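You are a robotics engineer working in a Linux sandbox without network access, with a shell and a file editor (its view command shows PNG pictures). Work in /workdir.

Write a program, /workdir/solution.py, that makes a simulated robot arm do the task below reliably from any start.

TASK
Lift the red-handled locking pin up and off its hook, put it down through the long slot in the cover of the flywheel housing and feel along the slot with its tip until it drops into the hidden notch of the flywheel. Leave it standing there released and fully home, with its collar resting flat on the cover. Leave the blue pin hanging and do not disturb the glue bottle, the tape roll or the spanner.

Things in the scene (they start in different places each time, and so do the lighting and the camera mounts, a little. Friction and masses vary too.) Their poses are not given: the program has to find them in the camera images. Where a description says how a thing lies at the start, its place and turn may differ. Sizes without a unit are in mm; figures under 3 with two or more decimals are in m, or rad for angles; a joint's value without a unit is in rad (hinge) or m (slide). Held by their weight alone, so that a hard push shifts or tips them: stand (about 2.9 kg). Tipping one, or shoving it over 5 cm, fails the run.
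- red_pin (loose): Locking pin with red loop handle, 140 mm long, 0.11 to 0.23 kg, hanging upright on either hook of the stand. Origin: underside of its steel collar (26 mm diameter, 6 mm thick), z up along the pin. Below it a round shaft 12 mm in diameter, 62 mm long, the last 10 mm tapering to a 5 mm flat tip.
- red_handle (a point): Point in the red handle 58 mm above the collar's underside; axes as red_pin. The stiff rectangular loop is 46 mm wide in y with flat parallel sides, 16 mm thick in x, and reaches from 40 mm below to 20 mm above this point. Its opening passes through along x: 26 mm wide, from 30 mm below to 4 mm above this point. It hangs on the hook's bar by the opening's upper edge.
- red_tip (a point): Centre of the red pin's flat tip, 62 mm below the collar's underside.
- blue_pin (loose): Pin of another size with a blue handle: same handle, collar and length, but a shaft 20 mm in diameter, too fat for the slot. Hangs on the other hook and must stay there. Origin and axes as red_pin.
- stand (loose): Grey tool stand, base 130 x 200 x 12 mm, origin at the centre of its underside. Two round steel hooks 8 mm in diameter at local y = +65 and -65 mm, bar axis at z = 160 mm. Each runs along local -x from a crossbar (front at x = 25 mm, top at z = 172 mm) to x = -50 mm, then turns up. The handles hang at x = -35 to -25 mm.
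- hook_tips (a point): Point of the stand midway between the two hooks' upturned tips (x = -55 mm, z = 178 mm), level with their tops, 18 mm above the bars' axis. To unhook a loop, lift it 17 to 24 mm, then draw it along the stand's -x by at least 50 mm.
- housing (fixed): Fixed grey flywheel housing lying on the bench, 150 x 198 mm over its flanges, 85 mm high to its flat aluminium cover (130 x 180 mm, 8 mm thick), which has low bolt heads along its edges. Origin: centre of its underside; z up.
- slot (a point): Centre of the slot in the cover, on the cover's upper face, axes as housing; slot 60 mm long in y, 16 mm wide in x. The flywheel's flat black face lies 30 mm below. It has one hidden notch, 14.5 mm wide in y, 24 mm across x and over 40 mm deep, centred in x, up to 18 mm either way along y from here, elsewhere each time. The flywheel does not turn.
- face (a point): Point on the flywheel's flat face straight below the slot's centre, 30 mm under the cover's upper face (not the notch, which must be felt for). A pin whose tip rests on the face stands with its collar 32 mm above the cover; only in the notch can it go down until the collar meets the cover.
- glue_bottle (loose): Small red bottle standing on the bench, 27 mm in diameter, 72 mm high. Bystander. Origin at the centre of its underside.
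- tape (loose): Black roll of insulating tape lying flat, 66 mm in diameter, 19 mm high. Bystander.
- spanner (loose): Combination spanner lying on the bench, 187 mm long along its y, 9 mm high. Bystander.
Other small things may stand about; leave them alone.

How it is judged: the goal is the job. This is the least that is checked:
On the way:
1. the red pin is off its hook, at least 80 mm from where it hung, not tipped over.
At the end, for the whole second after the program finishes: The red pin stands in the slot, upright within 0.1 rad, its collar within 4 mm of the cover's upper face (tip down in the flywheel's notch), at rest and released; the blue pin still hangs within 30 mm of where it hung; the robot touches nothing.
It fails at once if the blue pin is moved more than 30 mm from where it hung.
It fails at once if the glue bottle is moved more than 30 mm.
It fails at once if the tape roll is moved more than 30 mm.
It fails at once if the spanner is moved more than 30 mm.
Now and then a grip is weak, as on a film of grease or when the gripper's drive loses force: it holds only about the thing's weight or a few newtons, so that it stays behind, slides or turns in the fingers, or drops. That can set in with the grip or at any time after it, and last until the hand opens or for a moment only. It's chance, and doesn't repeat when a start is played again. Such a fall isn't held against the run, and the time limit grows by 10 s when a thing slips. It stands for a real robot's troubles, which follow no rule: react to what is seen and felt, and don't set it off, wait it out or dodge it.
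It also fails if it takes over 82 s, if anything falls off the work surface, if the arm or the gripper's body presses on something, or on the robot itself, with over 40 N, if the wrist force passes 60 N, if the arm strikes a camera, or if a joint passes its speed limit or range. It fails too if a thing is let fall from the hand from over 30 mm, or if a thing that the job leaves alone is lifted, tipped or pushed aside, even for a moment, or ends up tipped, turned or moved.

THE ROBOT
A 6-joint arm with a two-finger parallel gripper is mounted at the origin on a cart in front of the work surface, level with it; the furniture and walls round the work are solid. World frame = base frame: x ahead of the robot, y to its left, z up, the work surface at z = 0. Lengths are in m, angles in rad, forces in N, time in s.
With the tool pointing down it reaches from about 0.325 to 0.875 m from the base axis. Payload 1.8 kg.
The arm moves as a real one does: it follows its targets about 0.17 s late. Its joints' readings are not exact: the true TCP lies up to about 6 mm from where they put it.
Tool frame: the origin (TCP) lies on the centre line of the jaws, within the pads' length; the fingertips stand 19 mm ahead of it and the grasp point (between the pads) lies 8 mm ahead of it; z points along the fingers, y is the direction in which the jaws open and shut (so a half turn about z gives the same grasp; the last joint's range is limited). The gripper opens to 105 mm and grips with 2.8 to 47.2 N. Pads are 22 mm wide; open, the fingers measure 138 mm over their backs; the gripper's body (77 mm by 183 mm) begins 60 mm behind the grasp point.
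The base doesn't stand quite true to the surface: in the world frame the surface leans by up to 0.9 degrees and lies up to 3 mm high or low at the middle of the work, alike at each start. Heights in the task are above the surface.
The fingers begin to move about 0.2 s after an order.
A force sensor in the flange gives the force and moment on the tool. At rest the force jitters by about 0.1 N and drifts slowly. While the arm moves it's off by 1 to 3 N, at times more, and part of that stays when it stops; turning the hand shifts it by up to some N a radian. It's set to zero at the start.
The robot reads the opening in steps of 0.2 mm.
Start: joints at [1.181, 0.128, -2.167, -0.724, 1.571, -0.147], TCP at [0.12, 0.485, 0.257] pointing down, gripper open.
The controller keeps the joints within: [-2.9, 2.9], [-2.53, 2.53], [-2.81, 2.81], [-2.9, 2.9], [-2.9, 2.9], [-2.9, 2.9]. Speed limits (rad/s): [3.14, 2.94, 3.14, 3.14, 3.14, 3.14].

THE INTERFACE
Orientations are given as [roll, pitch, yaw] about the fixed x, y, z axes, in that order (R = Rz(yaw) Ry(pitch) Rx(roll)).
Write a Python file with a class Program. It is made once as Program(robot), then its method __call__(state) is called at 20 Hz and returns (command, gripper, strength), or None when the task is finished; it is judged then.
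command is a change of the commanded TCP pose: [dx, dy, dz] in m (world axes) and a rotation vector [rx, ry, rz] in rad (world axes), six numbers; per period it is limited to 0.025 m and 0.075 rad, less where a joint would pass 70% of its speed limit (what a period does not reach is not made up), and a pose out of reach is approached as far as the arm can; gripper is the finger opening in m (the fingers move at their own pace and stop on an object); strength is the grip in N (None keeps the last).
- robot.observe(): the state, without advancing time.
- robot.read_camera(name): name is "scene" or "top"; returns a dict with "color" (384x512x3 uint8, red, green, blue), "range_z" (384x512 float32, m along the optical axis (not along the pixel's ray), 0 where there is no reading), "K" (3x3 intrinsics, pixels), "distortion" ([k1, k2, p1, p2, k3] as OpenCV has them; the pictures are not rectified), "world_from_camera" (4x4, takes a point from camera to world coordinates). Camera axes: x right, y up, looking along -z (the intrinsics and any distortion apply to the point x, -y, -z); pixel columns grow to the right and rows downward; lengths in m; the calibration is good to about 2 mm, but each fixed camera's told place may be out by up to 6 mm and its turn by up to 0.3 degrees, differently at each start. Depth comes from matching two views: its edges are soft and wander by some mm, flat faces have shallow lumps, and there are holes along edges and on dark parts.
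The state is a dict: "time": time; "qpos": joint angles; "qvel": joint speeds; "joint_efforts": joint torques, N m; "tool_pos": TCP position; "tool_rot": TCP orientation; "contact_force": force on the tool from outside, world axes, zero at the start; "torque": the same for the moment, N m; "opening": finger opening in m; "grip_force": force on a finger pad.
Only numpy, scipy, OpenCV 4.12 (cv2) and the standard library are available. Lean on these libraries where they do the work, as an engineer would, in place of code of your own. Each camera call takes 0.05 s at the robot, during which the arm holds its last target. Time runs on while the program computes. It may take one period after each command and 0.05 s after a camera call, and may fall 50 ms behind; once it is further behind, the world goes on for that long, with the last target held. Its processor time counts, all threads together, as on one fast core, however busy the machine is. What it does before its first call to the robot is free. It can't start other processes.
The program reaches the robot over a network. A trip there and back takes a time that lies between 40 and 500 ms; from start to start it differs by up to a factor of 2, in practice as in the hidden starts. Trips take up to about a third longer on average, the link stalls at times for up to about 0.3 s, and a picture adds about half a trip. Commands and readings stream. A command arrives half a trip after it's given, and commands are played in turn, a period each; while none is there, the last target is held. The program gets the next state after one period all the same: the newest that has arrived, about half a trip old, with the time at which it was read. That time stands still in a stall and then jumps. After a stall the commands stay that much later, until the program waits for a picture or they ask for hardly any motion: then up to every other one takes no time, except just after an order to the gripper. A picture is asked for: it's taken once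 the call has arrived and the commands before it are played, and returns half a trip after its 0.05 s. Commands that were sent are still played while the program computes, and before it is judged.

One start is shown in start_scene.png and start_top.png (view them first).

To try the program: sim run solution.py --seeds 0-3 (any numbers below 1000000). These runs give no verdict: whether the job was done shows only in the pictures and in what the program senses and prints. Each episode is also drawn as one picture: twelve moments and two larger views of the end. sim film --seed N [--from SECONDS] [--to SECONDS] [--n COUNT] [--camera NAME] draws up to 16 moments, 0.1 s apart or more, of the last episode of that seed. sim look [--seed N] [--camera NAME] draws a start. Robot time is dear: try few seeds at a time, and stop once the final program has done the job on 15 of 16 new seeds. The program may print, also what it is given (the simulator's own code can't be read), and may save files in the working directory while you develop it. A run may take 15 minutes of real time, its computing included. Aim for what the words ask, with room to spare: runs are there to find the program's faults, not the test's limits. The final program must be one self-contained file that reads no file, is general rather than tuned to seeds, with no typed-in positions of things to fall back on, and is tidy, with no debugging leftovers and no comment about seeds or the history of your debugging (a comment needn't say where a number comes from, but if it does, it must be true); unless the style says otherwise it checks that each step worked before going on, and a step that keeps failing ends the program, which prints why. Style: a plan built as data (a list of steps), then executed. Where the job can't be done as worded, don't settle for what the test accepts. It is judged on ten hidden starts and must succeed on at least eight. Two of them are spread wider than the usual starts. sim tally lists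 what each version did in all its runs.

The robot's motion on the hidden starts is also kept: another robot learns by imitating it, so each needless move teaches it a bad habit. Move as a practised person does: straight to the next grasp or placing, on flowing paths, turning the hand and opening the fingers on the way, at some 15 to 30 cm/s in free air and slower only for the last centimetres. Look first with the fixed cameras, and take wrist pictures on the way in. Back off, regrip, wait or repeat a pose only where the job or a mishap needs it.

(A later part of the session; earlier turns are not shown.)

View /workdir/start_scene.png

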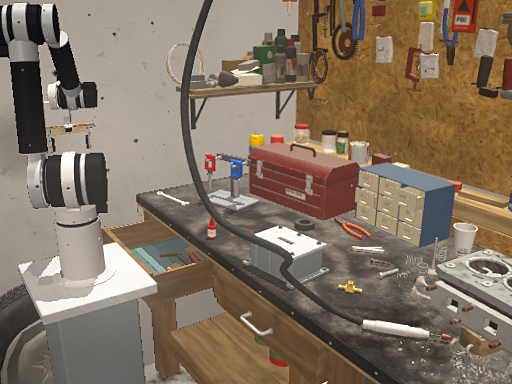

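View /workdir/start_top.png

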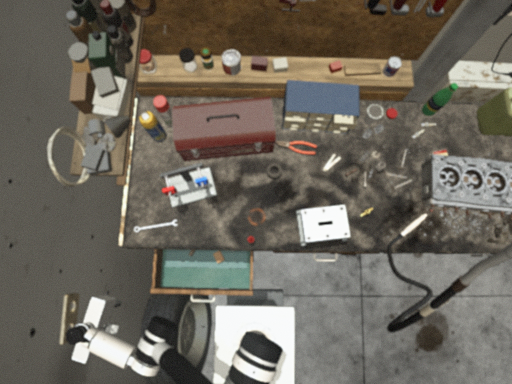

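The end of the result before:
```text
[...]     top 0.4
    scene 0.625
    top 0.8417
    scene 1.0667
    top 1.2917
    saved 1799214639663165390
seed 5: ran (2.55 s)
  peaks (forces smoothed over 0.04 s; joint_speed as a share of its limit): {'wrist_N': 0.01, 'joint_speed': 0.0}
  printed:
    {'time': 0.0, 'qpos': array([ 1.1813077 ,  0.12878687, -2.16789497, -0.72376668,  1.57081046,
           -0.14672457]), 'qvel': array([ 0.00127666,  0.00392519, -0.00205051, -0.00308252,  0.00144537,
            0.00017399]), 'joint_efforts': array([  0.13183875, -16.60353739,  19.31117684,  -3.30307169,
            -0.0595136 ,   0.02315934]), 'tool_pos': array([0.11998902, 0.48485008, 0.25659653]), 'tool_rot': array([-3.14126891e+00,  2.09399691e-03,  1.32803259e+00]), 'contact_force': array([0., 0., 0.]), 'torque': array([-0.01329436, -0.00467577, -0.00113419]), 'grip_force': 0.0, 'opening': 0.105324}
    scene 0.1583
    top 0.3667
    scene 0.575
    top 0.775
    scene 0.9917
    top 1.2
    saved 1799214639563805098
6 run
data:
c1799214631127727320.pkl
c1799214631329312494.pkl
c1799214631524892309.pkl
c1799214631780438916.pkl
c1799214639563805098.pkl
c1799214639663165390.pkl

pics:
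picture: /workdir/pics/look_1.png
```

```bash
cd /workdir; cat > v.py <<'E'
import pickle,glob,numpy as np,cv2
np.set_printoptions(precision=4,suppress=True)
fs=sorted(glob.glob('data/c*.pkl'))
D=[pickle.load(open(f,'rb')) for f in fs]
for d in D[:2]:
  for c in('scene','top'):
    f=d[c][0];print(c,f.keys(),f['K'],f['distortion'],f['world_from_camera'],sep='\n')
for c in('scene','top'):
  ims=[d[c][0]['color'][:,:,::-1] for d in D]
  cv2.imwrite(f'pics/all_{c}.png',np.vstack([np.hstack(ims[:3]),np.hstack(ims[3:6])]))
d=D[0]
o=[]
for c,lo,hi in(('scene',0.8,2.4),('top',1.4,1.9)):
  z=d[c][0]['range_z'];print(np.percentile(z[z>0],[5,25,50,75,95]))
  im=cv2.applyColorMap(np.uint8(np.clip((z-lo)/(hi-lo),0,1)*255),cv2.COLORMAP_TURBO);im[z==0]=0;o.append(cv2.resize(im,None,fx=2,fy=2,interpolation=0))
cv2.imwrite('pics/depth.png',np.hstack(o))
E
python3 v.py
```

View /workdir/pics/all_scene.png

View /workdir/pics/all_top.png

View /workdir/pics/depth.png

```text
scene
dict_keys(['color', 'range_z', 'K', 'distortion', 'world_from_camera'])
[[510.117    0.     253.0842]
 [  0.     510.117  187.806 ]
 [  0.       0.       1.    ]]
[-0.0945  0.      0.      0.      0.    ]
[[ 0.829   0.1957 -0.5238 -0.304 ]
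 [-0.5588  0.2525 -0.79   -1.3044]
 [-0.0224  0.9476  0.3187  0.6537]
 [ 0.      0.      0.      1.    ]]
top
dict_keys(['color', 'range_z', 'K', 'distortion', 'world_from_camera'])
[[334.4157   0.     256.1771]
 [  0.     334.4157 194.8665]
 [  0.       0.       1.    ]]
[-0.0567  0.      0.      0.      0.    ]
[[-0.0043  0.9763 -0.2162  0.3021]
 [-1.     -0.0024  0.0089  0.0444]
 [ 0.0082  0.2162  0.9763  1.4077]
 [ 0.      0.      0.      1.    ]]
scene
dict_keys(['color', 'range_z', 'K', 'distortion', 'world_from_camera'])
[[510.117    0.     253.0842]
 [  0.     510.117  187.806 ]
 [  0.       0.       1.    ]]
[-0.0945  0.      0.      0.      0.    ]
[[ 0.8309  0.1739 -0.5286 -0.2878]
 [-0.5564  0.2691 -0.7861 -1.286 ]
 [ 0.0055  0.9473  0.3203  0.6563]
 [ 0.      0.      0.      1.    ]]
top
dict_keys(['color', 'range_z', 'K', 'distortion', 'world_from_camera'])
[[334.4157   0.     256.1771]
 [  0.     334.4157 194.8665]
 [  0.       0.       1.    ]]
[-0.0567  0.      0.      0.      0.    ]
[[-0.019   0.9812 -0.1923  0.3019]
 [-0.9998 -0.0167  0.0137  0.0337]
 [ 0.0103  0.1925  0.9812  1.4033]
 [ 0.      0.      0.      1.    ]]
[1.0308 1.3368 1.7006 1.9577 2.2272]
[0.7773 1.0526 1.3926 1.4911 2.1713]
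```

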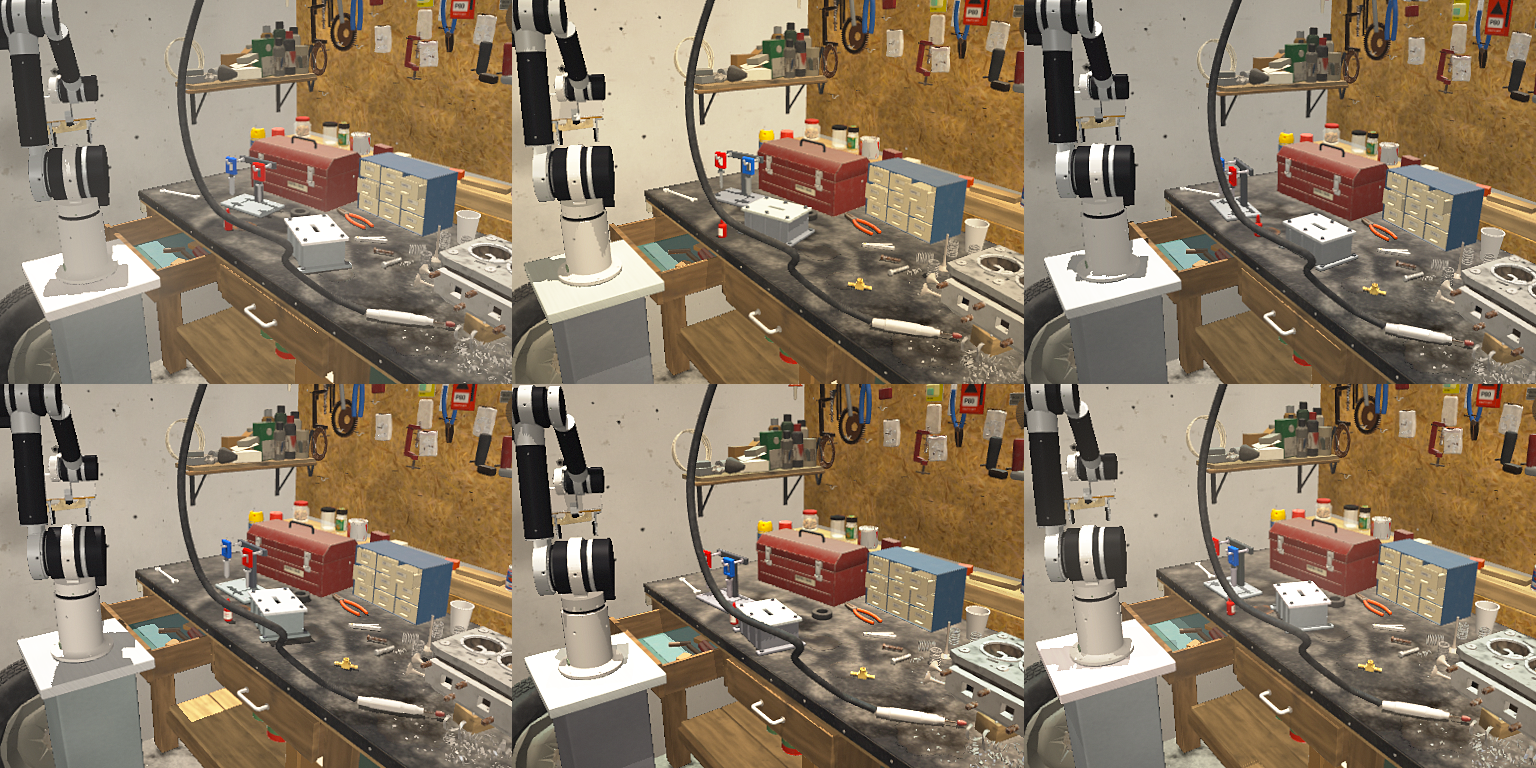

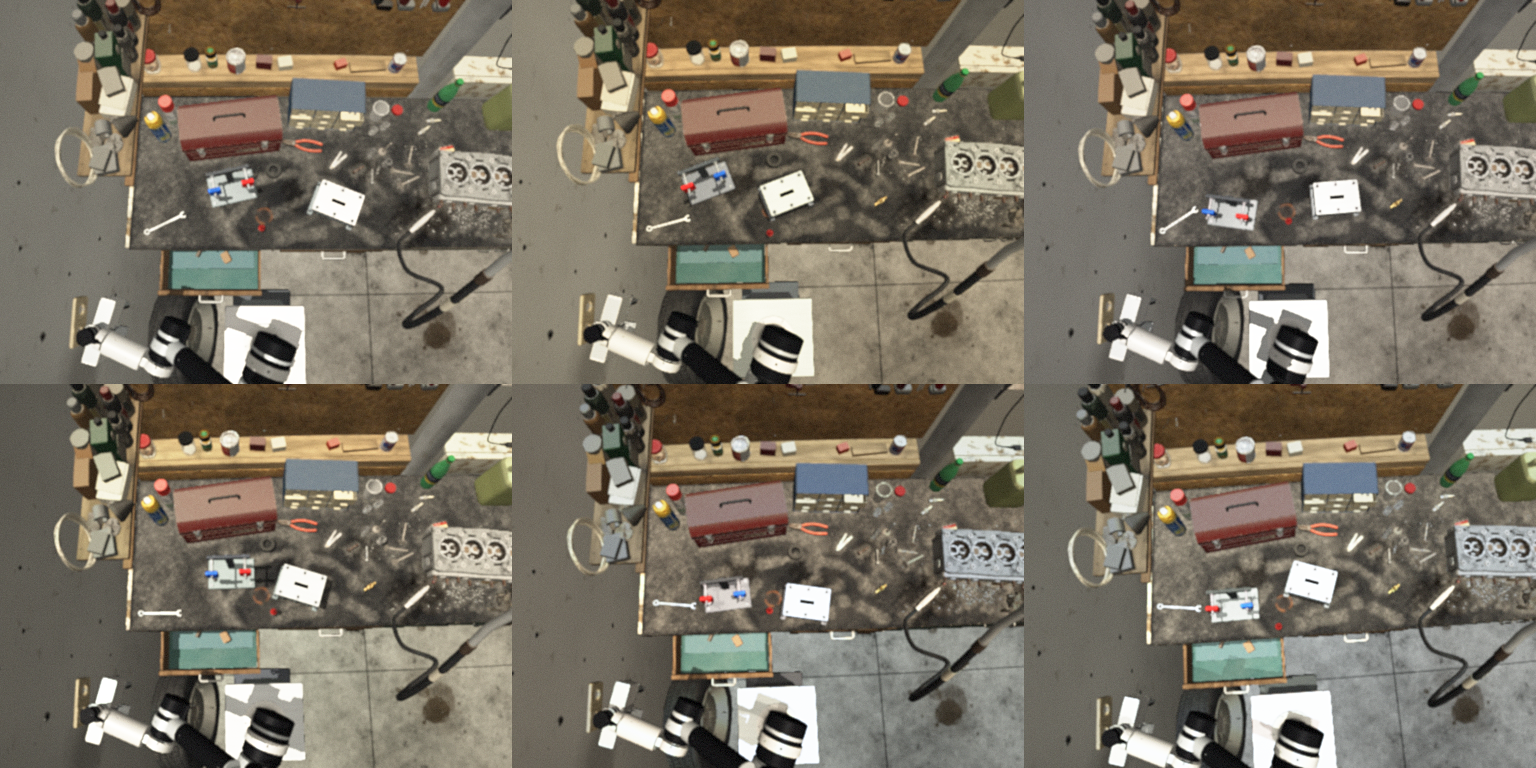

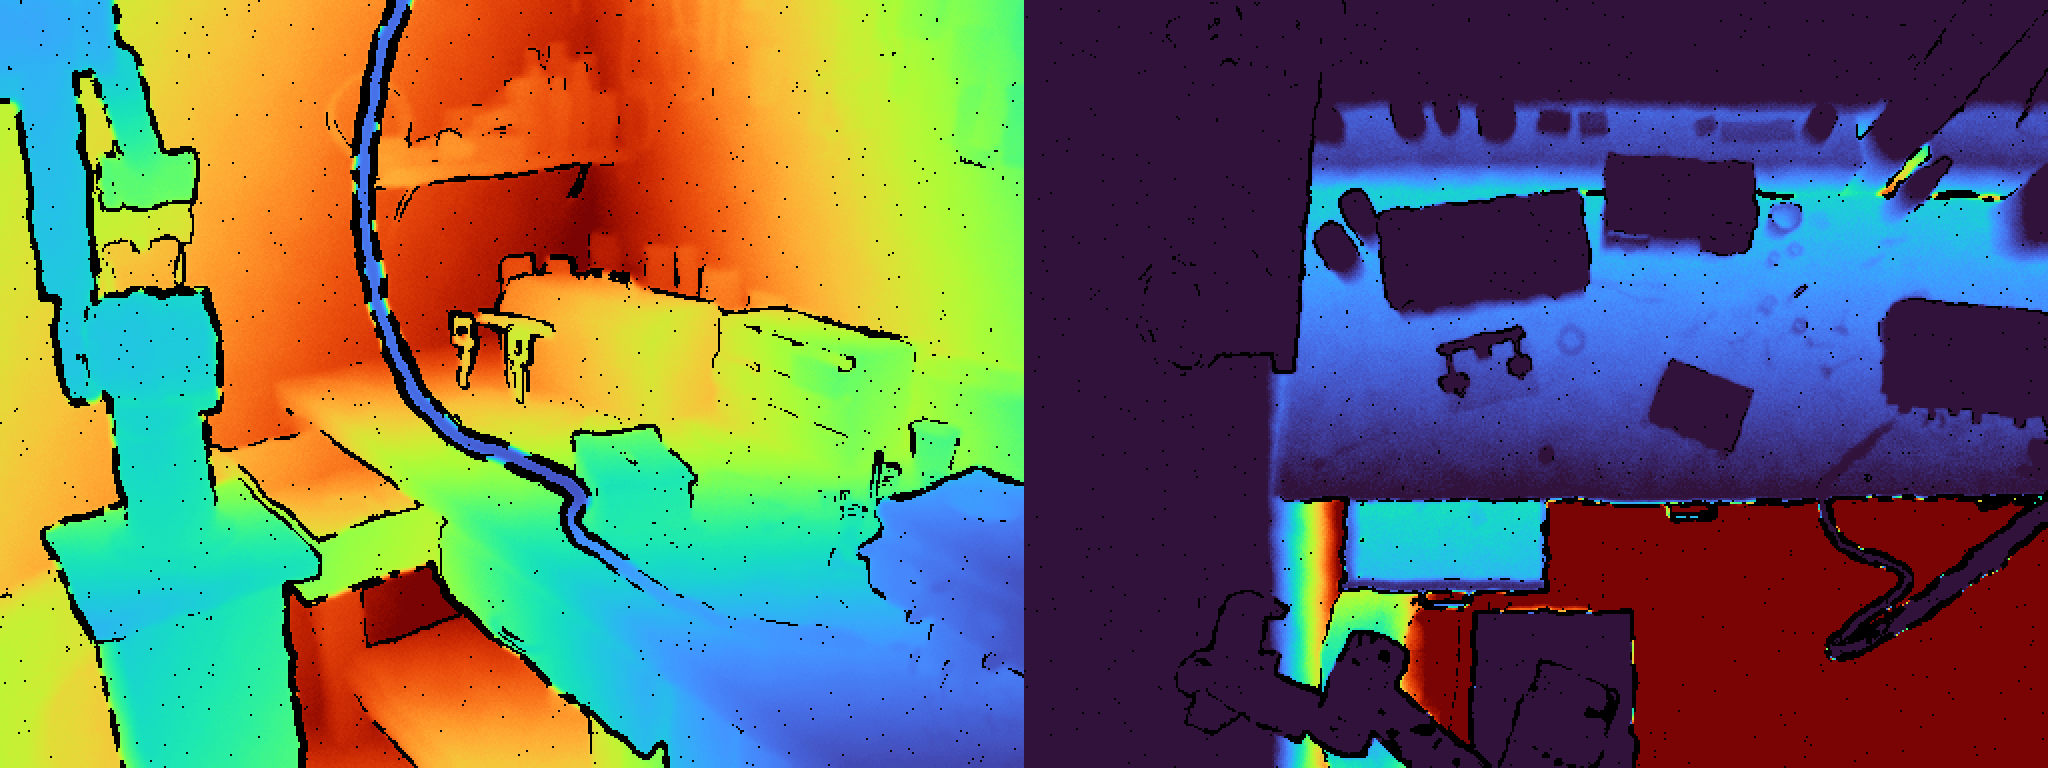

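```bash
cd /workdir; cat > u.py <<'E'
import pickle,glob,numpy as np,cv2
np.set_printoptions(precision=4,suppress=True,linewidth=170)
def load(p='data/c*.pkl'): return [pickle.load(open(f,'rb')) for f in sorted(glob.glob(p))]
def cloud(f,z=None):
    v,u=np.mgrid[:384,:512]
    n=cv2.undistortPoints(np.stack([u,v],-1).reshape(-1,1,2).astype(np.float64),f['K'],np.array(f['distortion'])).reshape(384,512,2)
    if z is None: z=f['range_z']
    P=np.stack([n[...,0]*z,-n[...,1]*z,-z],-1);T=f['world_from_camera']
    P=P@T[:3,:3].T+T[:3,3];P[z==0]=np.nan
    return P
def proj(f,P):
    T=f['world_from_camera'];c=(P-T[:3,3])@T[:3,:3]
    x=c[...,0]/-c[...,2];y=c[...,1]/c[...,2];s=1+f['distortion'][0]*(x*x+y*y)
    K=f['K'];return np.stack([x*s*K[0,0]+K[0,2],y*s*K[1,1]+K[1,2]],-1)
E
cat > v2.py <<'E'
from u import *
D=load();rows=[]
for d in D:
    f=d['top'][0];P=cloud(f)
    a=cv2.resize(f['color'][140:250,160:380,::-1],None,fx=4,fy=4,interpolation=cv2.INTER_CUBIC)
    h=np.nan_to_num(P[140:250,160:380,2],nan=-1)
    b=cv2.applyColorMap(np.uint8(np.clip((h+.01)/.21,0,1)*255),cv2.COLORMAP_TURBO);b[h==-1]=0
    rows.append(np.hstack([a,cv2.resize(b,None,fx=4,fy=4,interpolation=0)]))
    for c in('top','scene'):
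        P=cloud(d[c][0]);P1=cloud(d[c][1])
        m=(abs(P[...,2])<.015)&(P[...,0]>.42)&(P[...,0]<.75)&(abs(P[...,1])<.5)
        Q=P[m];A=np.c_[Q[:,0]-.55,Q[:,1],np.ones(len(Q))];k=np.ones(len(Q),bool)
        for i in range(4):
            w=np.linalg.lstsq(A[k],Q[k,2],rcond=None)[0];r=Q[:,2]-A@w;k=abs(r)<2.5*r[k].std()
        m2=(abs(P[...,2])<.015)&(abs(P[...,0])<.14)&(abs(P[...,1])<.14)&(np.hypot(P[...,0],P[...,1])>.11)
        print(c,w,r[k].std(),'frame noise',np.nanstd((P-P1)[m][:,2])/1.41,(d[c][0]['color'].astype(float)-d[c][1]['color']).std()/1.41,'cart',np.median(P[m2][:,2]))
cv2.imwrite('pics/a.png',np.vstack(rows[:3]));cv2.imwrite('pics/b.png',np.vstack(rows[3:]))
cv2.imwrite('pics/c.png',np.vstack([np.hstack([cv2.resize(d['scene'][0]['color'][140:280,170:360,::-1],None,fx=4,fy=4,interpolation=cv2.INTER_CUBIC) for d in D[i:i+2]]) for i in(0,2)]))
E
python3 v2.py
```

View /workdir/pics/a.png

View /workdir/pics/c.png

```text
top [ 0.0045 -0.0063 -0.0036] 0.003470053696117702 frame noise 0.003231177507894842 2.813554447694465 cart -0.005952372328891564
scene [ 0.0055 -0.0011  0.0076] 0.002883638711055589 frame noise 0.0020861720974517705 0.9134468953292756 cart 0.005084967254251449
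top [ 0.0053 -0.0036 -0.0047] 0.0034736021886584032 frame noise 0.003248063611430645 2.8305859929840747 cart -0.006976440677564533
scene [ 0.0067 -0.001   0.0023] 0.0026176262208522697 frame noise 0.0021016914897072146 0.9652550072157033 cart -0.0019482240948757168
top [ 0.0027 -0.0093  0.0018] 0.003571630070916527 frame noise 0.003335894204086524 2.8361238988692388 cart -0.0006968388967857342
scene [ 0.0076 -0.0075 -0.0012] 0.002819727111430885 frame noise 0.0020317322290419803 0.9825294054361389 cart -0.006409619878317341
top [ 0.0067 -0.0045  0.0052] 0.003516948296469363 frame noise 0.003293466531076563 2.838058009365293 cart 0.0017075094598573148
scene [0.0126 0.0028 0.0034] 0.002875478804362833 frame noise 0.0019838336719468193 0.9687516844829804 cart -0.00207884230805111
top [-0.0011 -0.0059 -0.0079] 0.003245130930212826 frame noise 0.0032698038262082823 2.866649923555212 cart -0.010041820221164177
scene [-0.0029 -0.0065 -0.003 ] 0.003080776389086502 frame noise 0.002316260874060165 1.0007291073364513 cart -0.00621210125470828
top [-0.0016 -0.0054 -0.007 ] 0.003419592977504468 frame noise 0.0032326874170006945 2.814782446423567 cart -0.008971940615104201
scene [ 0.     -0.0066 -0.0004] 0.0030589901246150394 frame noise 0.002156159113380315 0.9392943424154689 cart -0.0038449699374658586
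```

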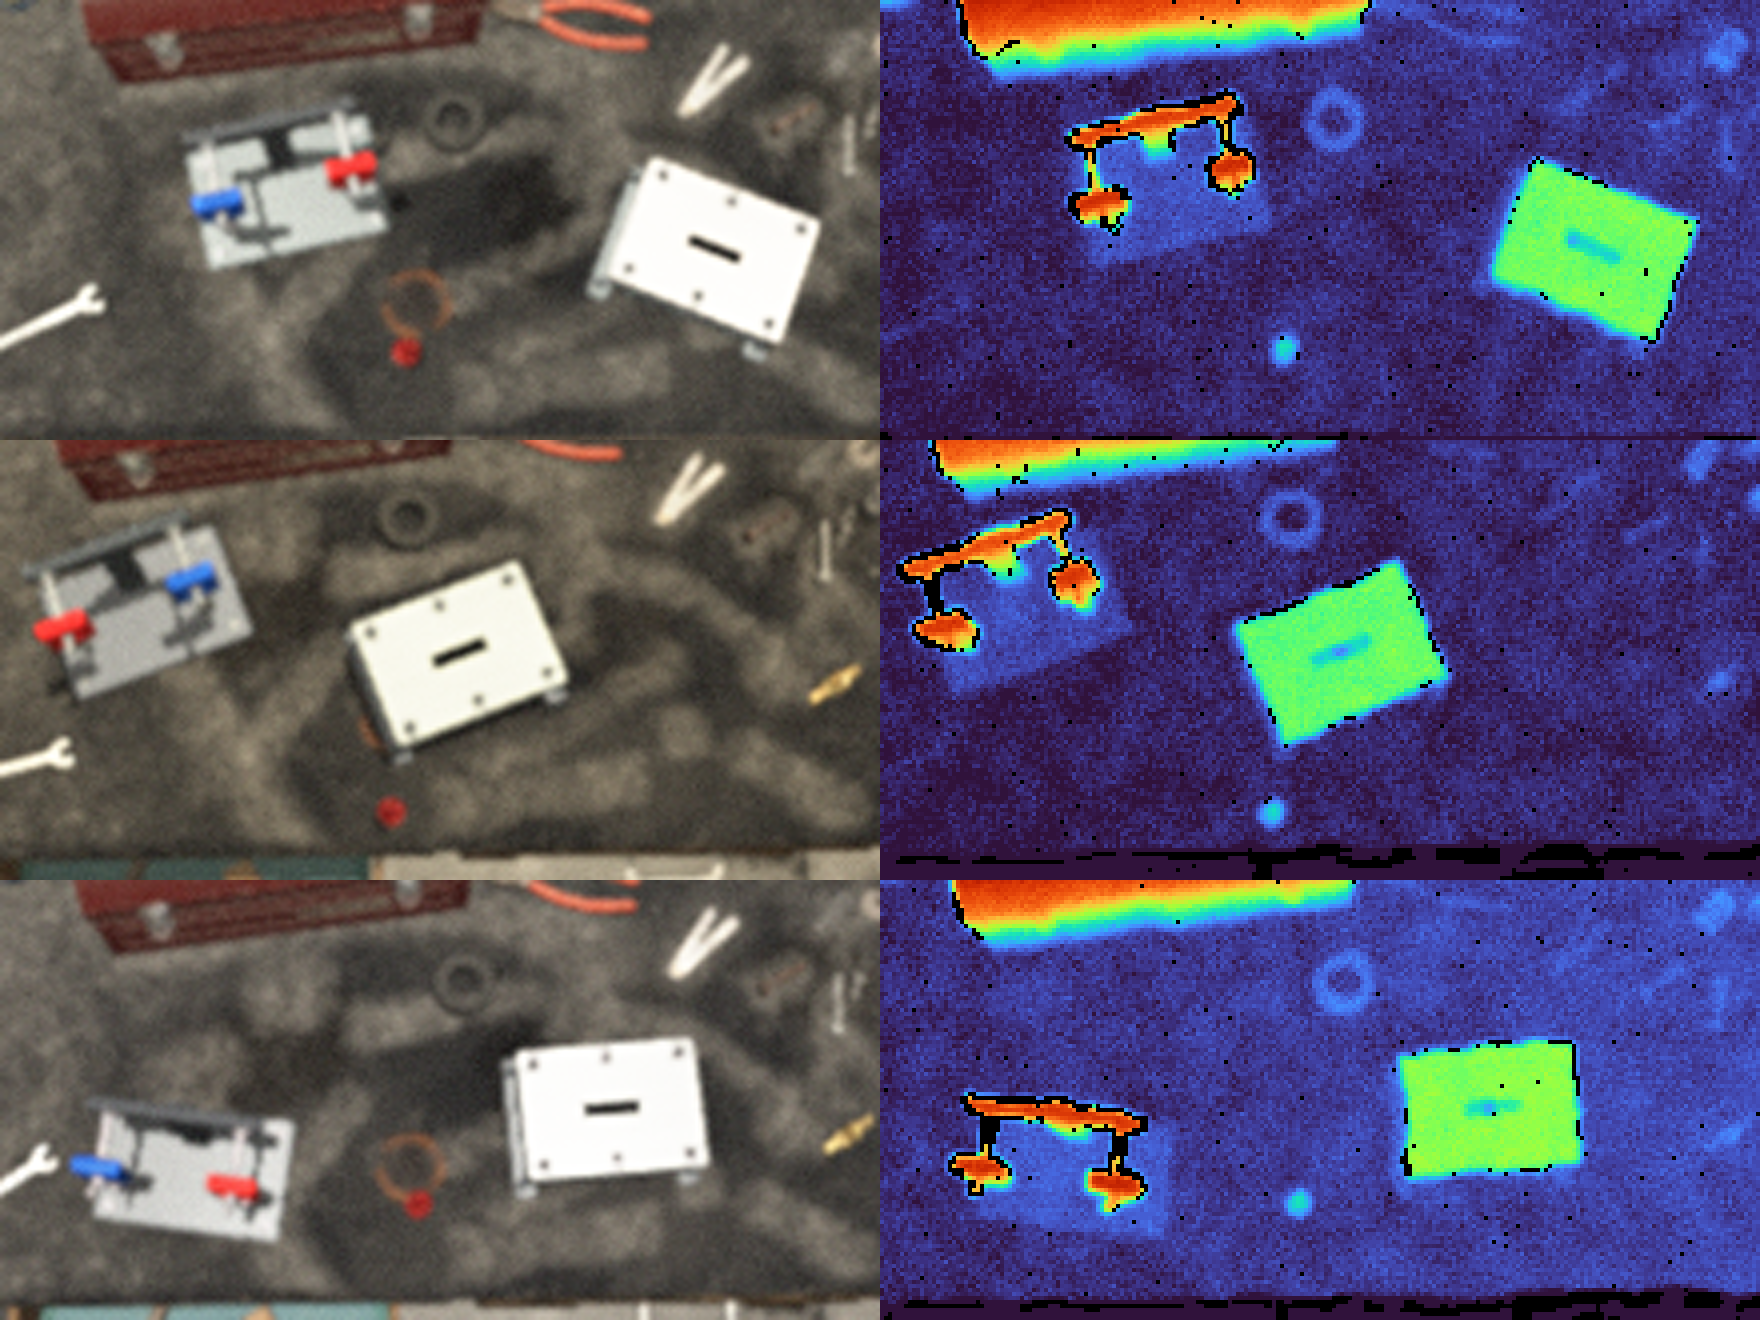

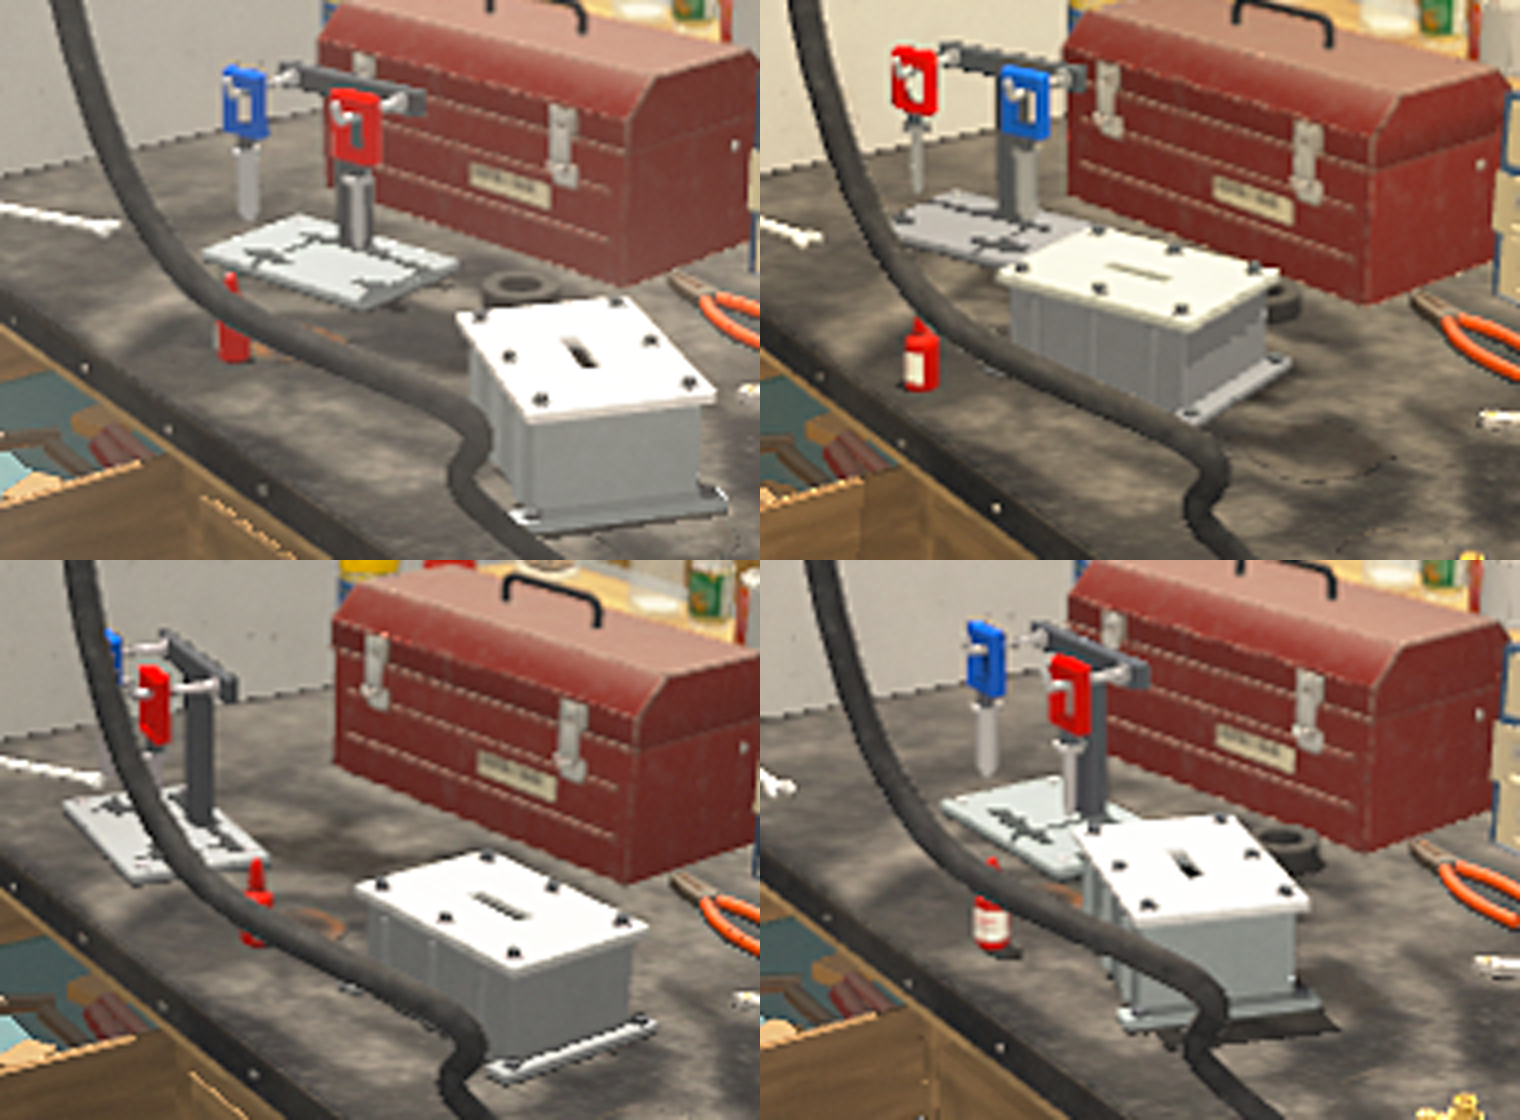

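```bash
cd /workdir; cat > per.py <<'E'
import cv2
import numpy as np
from scipy import ndimage, optimize, special
from scipy.spatial.transform import Rotation

# Sizes from the task description, m.
COVER_Z, COVER_HALF = 0.085, np.array([0.065, 0.090])
SLOT_HALF = np.array([0.008, 0.030])
HOOK_SPACING = 0.130
HANG_Z = 0.160                       # height of a hanging pin's handle point
HANDLE_BOX = np.array([[-0.008, -0.023, -0.040], [0.008, 0.023, 0.020]])
HANDLE_HOLE = np.array([[-0.009, -0.013, -0.030], [0.009, 0.013, 0.004]])
UP = np.array([0.0, 0.0, 1.0])


class StepFailed(Exception):
    pass


def axes(yaw):
    """The x and y axes of an upright frame turned by yaw."""
    c, s = np.cos(yaw), np.sin(yaw)
    return np.array([c, s, 0.0]), np.array([-s, c, 0.0])


def wrap_half(angle):
    return (angle + np.pi / 2) % np.pi - np.pi / 2


def blobs(mask, least):
    n, labels, stats, _ = cv2.connectedComponentsWithStats(mask.astype(np.uint8))
    return [labels == i for i in range(1, n) if stats[i, cv2.CC_STAT_AREA] >= least]


class View:
    """One camera picture with its point cloud and the bench plane in it."""

    def __init__(self, frame):
        self.rgb = frame["color"].astype(np.float32)
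        self.K = np.asarray(frame["K"], float)
        self.dist = np.asarray(frame["distortion"], float)
        pose = np.asarray(frame["world_from_camera"], float)
        self.R, self.eye = pose[:3, :3] * [1, -1, -1], pose[:3, 3]
        depth = np.where(frame["range_z"] > 0, frame["range_z"], np.nan)
        v, u = np.indices(depth.shape)
        self.rays = self.ray(np.stack([u, v], -1))
        self.points = self.eye + self.rays * depth[..., None]
        x, y, z = np.moveaxis(self.points, -1, 0)
        self.in_reach = (x > 0.25) & (np.hypot(x, y) < 0.9)
        bench = self.points[self.in_reach & (x > 0.4) & (np.abs(z) < 0.025)][::3]
        A, keep = np.c_[bench[:, :2], np.ones(len(bench))], slice(None)
        for _ in range(5):
            self.plane = np.linalg.lstsq(A[keep], bench[keep, 2], rcond=None)[0]
            miss = bench[:, 2] - A @ self.plane
            keep = np.abs(miss) < 2.2 * miss[keep].std()
        self.height = z - self.bench_z(self.points)

    def bench_z(self, p):
        return p[..., :2] @ self.plane[:2] + self.plane[2]

    def ray(self, pixels):
        pixels = np.asarray(pixels, float)
        n = cv2.undistortPoints(pixels.reshape(-1, 1, 2), self.K, self.dist).reshape(-1, 2)
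        return (np.c_[n, np.ones(len(n))] @ self.R.T).reshape(*pixels.shape[:-1], 3)

    def project(self, p):
        local = (p.reshape(-1, 3) - self.eye) @ self.R
        pixels = cv2.projectPoints(local, np.zeros(3), np.zeros(3), self.K, self.dist)[0]
        return pixels.reshape(*p.shape[:-1], 2)

    def at_height(self, rays, height):
        """Where rays meet the plane that lies height above the bench."""
        normal = np.array([-self.plane[0], -self.plane[1], 1.0])
        reach = (height + self.plane[2] - self.eye @ normal) / (rays @ normal)
        return self.eye + rays * reach[..., None]

    def tint(self, channel):
        """How far one colour channel stands above the other two."""
        return self.rgb[..., channel] - np.delete(self.rgb, channel, -1).max(-1)

    def vivid(self, channel):
        tint = self.tint(channel)
        return (tint > 45) & (tint > 0.36 * self.rgb[..., channel])


def find_slot(view):
    """Centre and yaw of the slot in the top view."""
    level = view.in_reach & (np.abs(view.height - COVER_Z) < 0.014)
    level = ndimage.binary_opening(ndimage.binary_fill_holes(level), iterations=2)
    found = []
    for blob in blobs(level, 500):
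        flat = view.at_height(view.rays[blob], COVER_Z)[:, :2]
        centre, size, degrees = cv2.minAreaRect(flat.astype(np.float32))
        yaw = np.radians(degrees) + (np.pi / 2 if size[0] > size[1] else 0)
        found.append((np.abs(np.sort(size) - 2 * COVER_HALF).max(), centre, wrap_half(yaw), blob))
    if not found or min(f[0] for f in found) > 0.03:
        raise StepFailed("the housing's cover is not in view")
    _, centre, yaw, blob = min(found, key=lambda f: f[0])
    inner = ndimage.binary_erosion(blob, iterations=3)
    height = np.nanmedian(view.height[inner])
    near = ndimage.binary_dilation(blob, iterations=3)
    flat, grey = view.at_height(view.rays[near], COVER_Z)[:, :2], view.rgb[near].mean(-1)

    def local(pose):
        return (flat - pose[:2]) @ np.array(axes(pose[2]))[:, :2].T

    def box(pose, half):
        q = local(pose)
        return (special.ndtr((half - q) / pose[3]) - special.ndtr((-half - q) / pose[3])).prod(1)

    def fit(start, half, use):
        def misfit(pose):
            A = np.c_[box(pose, half)[use], np.ones(use.sum())]
            return A @ np.linalg.lstsq(A, grey[use], rcond=None)[0] - grey[use]
        return optimize.least_squares(misfit, start, x_scale=[1e-3, 1e-3, 1e-2, 1e-3], loss="soft_l1", f_scale=15, max_nfev=20).x

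    cover = fit([*centre, yaw, 0.003], COVER_HALF, np.ones(len(flat), bool))
    slot = fit(cover, SLOT_HALF, (np.abs(local(cover)) < SLOT_HALF + 0.018).all(1))
    print('  cover',cover,'slot',slot,'rect',np.array(centre),yaw,height)
    return np.array([*slot[:2], view.bench_z(slot) + COVER_Z]), cover[2]


def handle_blobs(view, channel):
    """Vivid patches at the height of a hanging handle, each with its rough place."""
    out = []
    hanging = view.in_reach & (np.abs(view.height - HANG_Z) < 0.045)
    vivid = view.vivid(channel)
    for blob in blobs(vivid & ndimage.binary_dilation(hanging, iterations=2), 15):
        if blob.sum() < 300 and (blob & hanging).sum() >= 8:
            out.append((np.median(view.points[blob & hanging], axis=0), blob))
    return out


def fit_handle(view, blob, channel, rough, yaw):
    """Handle point of a hanging pin: the place at which its outline has the patch's centroid."""
    tint = view.tint(channel)
    weight = np.clip(tint / np.percentile(tint[blob], 60), 0, 1) * ndimage.binary_dilation(blob, iterations=2)
    seen = np.array(ndimage.center_of_mass(np.where(weight > 0.15, weight, 0)))[::-1]
    corners = np.stack(np.meshgrid(*HANDLE_BOX.T), -1).reshape(-1, 3) @ np.array([*axes(yaw), UP])
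    point = np.array([*rough[:2], view.bench_z(rough) + HANG_Z])
    for _ in range(3):
        m = cv2.moments(cv2.convexHull(view.project(point + corners).astype(np.float32)))
        have, want = view.at_height(view.ray([[m["m10"] / m["m00"], m["m01"] / m["m00"]], seen]), HANG_Z)
        point += want - have
    print('  area',m['m00'],weight.sum())
    return point


def find_pins(view):
    """Handle points of the red and blue pins and the stand's yaw, in the top view."""
    pairs = [(abs(np.linalg.norm((r[0] - b[0])[:2]) - HOOK_SPACING), r, b)
             for b in handle_blobs(view, 2) for r in handle_blobs(view, 0)]
    pairs = [p for p in pairs if p[0] < 0.02]
    if not pairs:
        raise StepFailed("no red and blue handles hang side by side")
    redness = view.tint(0)
    _, (red, red_blob), (blue, blue_blob) = max(pairs, key=lambda p: redness[p[1][1]].mean())
    across = red - blue
    yaw = wrap_half(np.arctan2(across[1], across[0]) - np.pi / 2)
    q = (view.points - (red + blue) / 2) @ np.array(axes(yaw)).T
    bar = (np.abs(q[..., 0] - 0.065) < 0.025) & (np.abs(q[..., 1]) < 0.085) & (np.abs(view.height - 0.172) < 0.015)
    y0=yaw
    if bar.sum() > 40:
        line = cv2.fitLine(view.points[bar][:, :2].astype(np.float32) * 1000, cv2.DIST_HUBER, 8, 0.01, 0.001).ravel()
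        yaw += np.clip(wrap_half(np.arctan2(line[1], line[0]) - np.pi / 2 - yaw), -0.08, 0.08)
    print('  yaw',y0,yaw,bar.sum(),q[bar][:,0].mean(),len(pairs))
    return fit_handle(view, red_blob, 0, red, yaw), fit_handle(view, blue_blob, 2, blue, yaw), yaw
E
cat > t.py <<'E'
from u import *
from per import *
import time
rows=[]
for d in load():
  for i in range(2):
    t=time.process_time();v=View(d['top'][i]);s,sy=find_slot(v);r,b,y=find_pins(v);print(s,sy,r,b,y,np.linalg.norm(r-b),time.process_time()-t)
  w=View(d['scene'][0]);row=[]
  for c,yy,sc in((s,sy,2000),((r+b)/2,y,2000),(np.zeros(3),0,2000)):
    im=np.zeros((500,500,3),np.uint8)
    for vv,col in((v,(0,160,0)),(w,None)):
      q=(vv.points-c)@np.array(axes(yy)).T;m=(abs(q)<.124).all(-1)&(vv.height>.025)&(vv.height<(.2 if c.any() else .14))
      for p,h in zip(q[m],vv.height[m]): cv2.circle(im,(int(250-p[1]*sc),int(250-p[0]*sc)),1,col or ((255,120,0) if h<.075 else (0,0,255)),-1)
    if c is s: cv2.rectangle(im,(70,120),(430,380),(255,255,255))
    cv2.drawMarker(im,(250,250),(255,255,255));row.append(im)
  rows.append(np.vstack(row))
cv2.imwrite('pics/a.png',np.hstack(rows[:4]))
E
python3 t.py
```

View /workdir/pics/a.png

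```text
  cover [ 0.5663 -0.2997 -0.3968  0.0027] slot [ 0.5659 -0.3005 -0.3913  0.0021] rect [ 0.5657 -0.2995] -0.3889239176954824 0.08474454832308095
  yaw 0.2631040137890803 0.22044435341889468 106 0.06581113504941999 1
  area 95.38887403113768 75.66467
  area 97.61602793983184 65.875
[ 0.5659 -0.3005  0.0833] -0.3967784354678026 [0.635  0.0673 0.1562] [0.6001 0.1964 0.1551] 0.22044435341889468 0.13376147024807564 0.53188977
  cover [ 0.5663 -0.2995 -0.3957  0.0028] slot [ 0.5659 -0.3003 -0.3907  0.0021] rect [ 0.5661 -0.2998] -0.37993082216844876 0.0852483610423576
  yaw 0.26567509140413126 0.21908536751801577 110 0.0651902829321557 1
  area 95.38457639759872 76.14458
  area 97.6425221262034 65.21561
[ 0.5659 -0.3003  0.0835] -0.39571167770476795 [0.6349 0.0674 0.1563] [0.6    0.1966 0.1552] 0.21908536751801577 0.13383576994313012 0.5064423820000001
  cover [ 0.569  -0.0583  0.3553  0.0027] slot [ 0.5689 -0.0585  0.3585  0.0024] rect [ 0.57   -0.0616] 0.401465309190397 0.08467846505372725
  yaw 0.3646767773008981 0.3048268874459943 107 0.06343250847860003 1
  area 109.2842010250315 89.1358
  area 102.12908736674581 64.14195
[ 0.5689 -0.0585  0.0803] 0.3552895847588046 [0.5867 0.3272 0.1539] [0.6326 0.2039 0.1545] 0.3048268874459943 0.13152807292081983 0.5862361299999996
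  cover [ 0.569  -0.0583  0.3561  0.0026] slot [ 0.5689 -0.0586  0.3558  0.0025] rect [ 0.5692 -0.0602] 0.37684465122872357 0.08498823396764794
  yaw 0.35615229921123337 0.32085672219330874 118 0.06262259218764282 1
  area 109.45252703747246 89.32054
  area 102.01209057541564 64.967735
[ 0.5689 -0.0586  0.0803] 0.35608664895251385 [0.5868 0.3272 0.1539] [0.6324 0.2042 0.1546] 0.32085672219330874 0.1312080391999978 0.48970555000000004
  cover [ 0.5654 -0.2091  0.0708  0.0024] slot [ 0.5655 -0.2103  0.0374  0.0022] rect [ 0.5669 -0.2089] 0.054816431444778546 0.08454019772691905
  yaw -0.1523785592326563 -0.1272486448287964 99 0.06209067074390806 1
  area 80.29405946575571 64.63075
  area 85.94663911720272 64.969955
[ 0.5655 -0.2103  0.0888] 0.07078751695817094 [0.4805 0.1689 0.1597] [0.5007 0.3009 0.1584] -0.1272486448287964 0.13355174852469043 0.5563378259999996
  cover [ 0.5654 -0.209   0.0705  0.0025] slot [ 0.5655 -0.2104  0.0375  0.0022] rect [ 0.5663 -0.2088] 0.056929720509973025 0.0845987494419748
  yaw -0.15428046784890004 -0.13091444969177246 101 0.061286674568398744 1
  area 80.19018627796322 64.29603
  area 85.76016460068058 65.62039
[ 0.5655 -0.2104  0.0888] 0.07051233320524838 [0.4805 0.169  0.1593] [0.5008 0.3012 0.158 ] -0.13091444969177246 0.13370348596425183 0.5159860530000007
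  cover [ 0.5495 -0.1608 -0.3293  0.0026] slot [ 0.5492 -0.1615 -0.3327  0.0022] rect [ 0.5491 -0.164 ] -0.3239522413194189 0.08445595019872357
  yaw 0.04216819401357785 -0.0031692981719970703 117 0.06593025262899888 1
  area 90.35552737140097 64.15575
  area 95.70713675068691 60.713985
[ 0.5492 -0.1615  0.0909] -0.32926790531399613 [0.5959 0.0657 0.165 ] [0.5907 0.1973 0.1643] -0.0031692981719970703 0.13175824787827262 0.576925041
  cover [ 0.5494 -0.1611 -0.3303  0.0026] slot [ 0.5493 -0.1615 -0.3334  0.0022] rect [ 0.5502 -0.164 ] -0.3404418689989166 0.08467591768001972
  yaw 0.05033455498230932 -0.007863521575927734 110 0.06564156250496088 1
  area 90.37420161673799 63.47937
  area 95.64393297082279 61.070362
[ 0.5493 -0.1615  0.0907] -0.3303081473709752 [0.5959 0.0657 0.1649] [0.5908 0.1973 0.1642] -0.007863521575927734 0.13174006607061275 0.502587825
  cover [ 0.4872 -0.1372 -0.1763  0.0027] slot [ 0.4872 -0.1371 -0.1864  0.0019] rect [ 0.4876 -0.1389] -0.18244491048194966 0.08460829092735761
  yaw 0.09194187379766339 0.06210866768891421 104 0.06666615277481634 1
  area 90.76692927675322 76.74815
  area 84.97614577400964 51.898735
[ 0.4872 -0.1371  0.077 ] -0.1762813575736148 [0.5038 0.2648 0.1492] [0.5168 0.1335 0.1502] 0.06210866768891421 0.1319697084879068 0.5391805219999997
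  cover [ 0.4873 -0.1372 -0.1774  0.0026] slot [ 0.4871 -0.1371 -0.1864  0.0019] rect [ 0.4889 -0.137 ] -0.18044714019022656 0.08517088485908235
  yaw 0.09154370779020615 0.08439222176606265 110 0.06755882116729371 1
  area 91.16273602156434 76.485855
  area 84.96526612434536 53.765957
[ 0.4871 -0.1371  0.077 ] -0.17740075576872935 [0.5038 0.265  0.1491] [0.5169 0.1334 0.1501] 0.08439222176606265 0.13225006706930303 0.4809264869999996
  cover [ 0.5816 -0.1144 -0.3459  0.0026] slot [ 0.5811 -0.1153 -0.3403  0.002 ] rect [ 0.5818 -0.1175] -0.34003626956489796 0.08553395318803331
Traceback (most recent call last):
  File "/workdir/t.py", line 7, in <module>
    t=time.process_time();v=View(d['top'][i]);s,sy=find_slot(v);r,b,y=find_pins(v);print(s,sy,r,b,y,np.linalg.norm(r-b),time.process_time()-t)
                                                                      ~~~~~~~~~^^^
  File "/workdir/per.py", line 155, in find_pins
    raise StepFailed("no red and blue handles hang side by side")
per.StepFailed: no red and blue handles hang side by side
```

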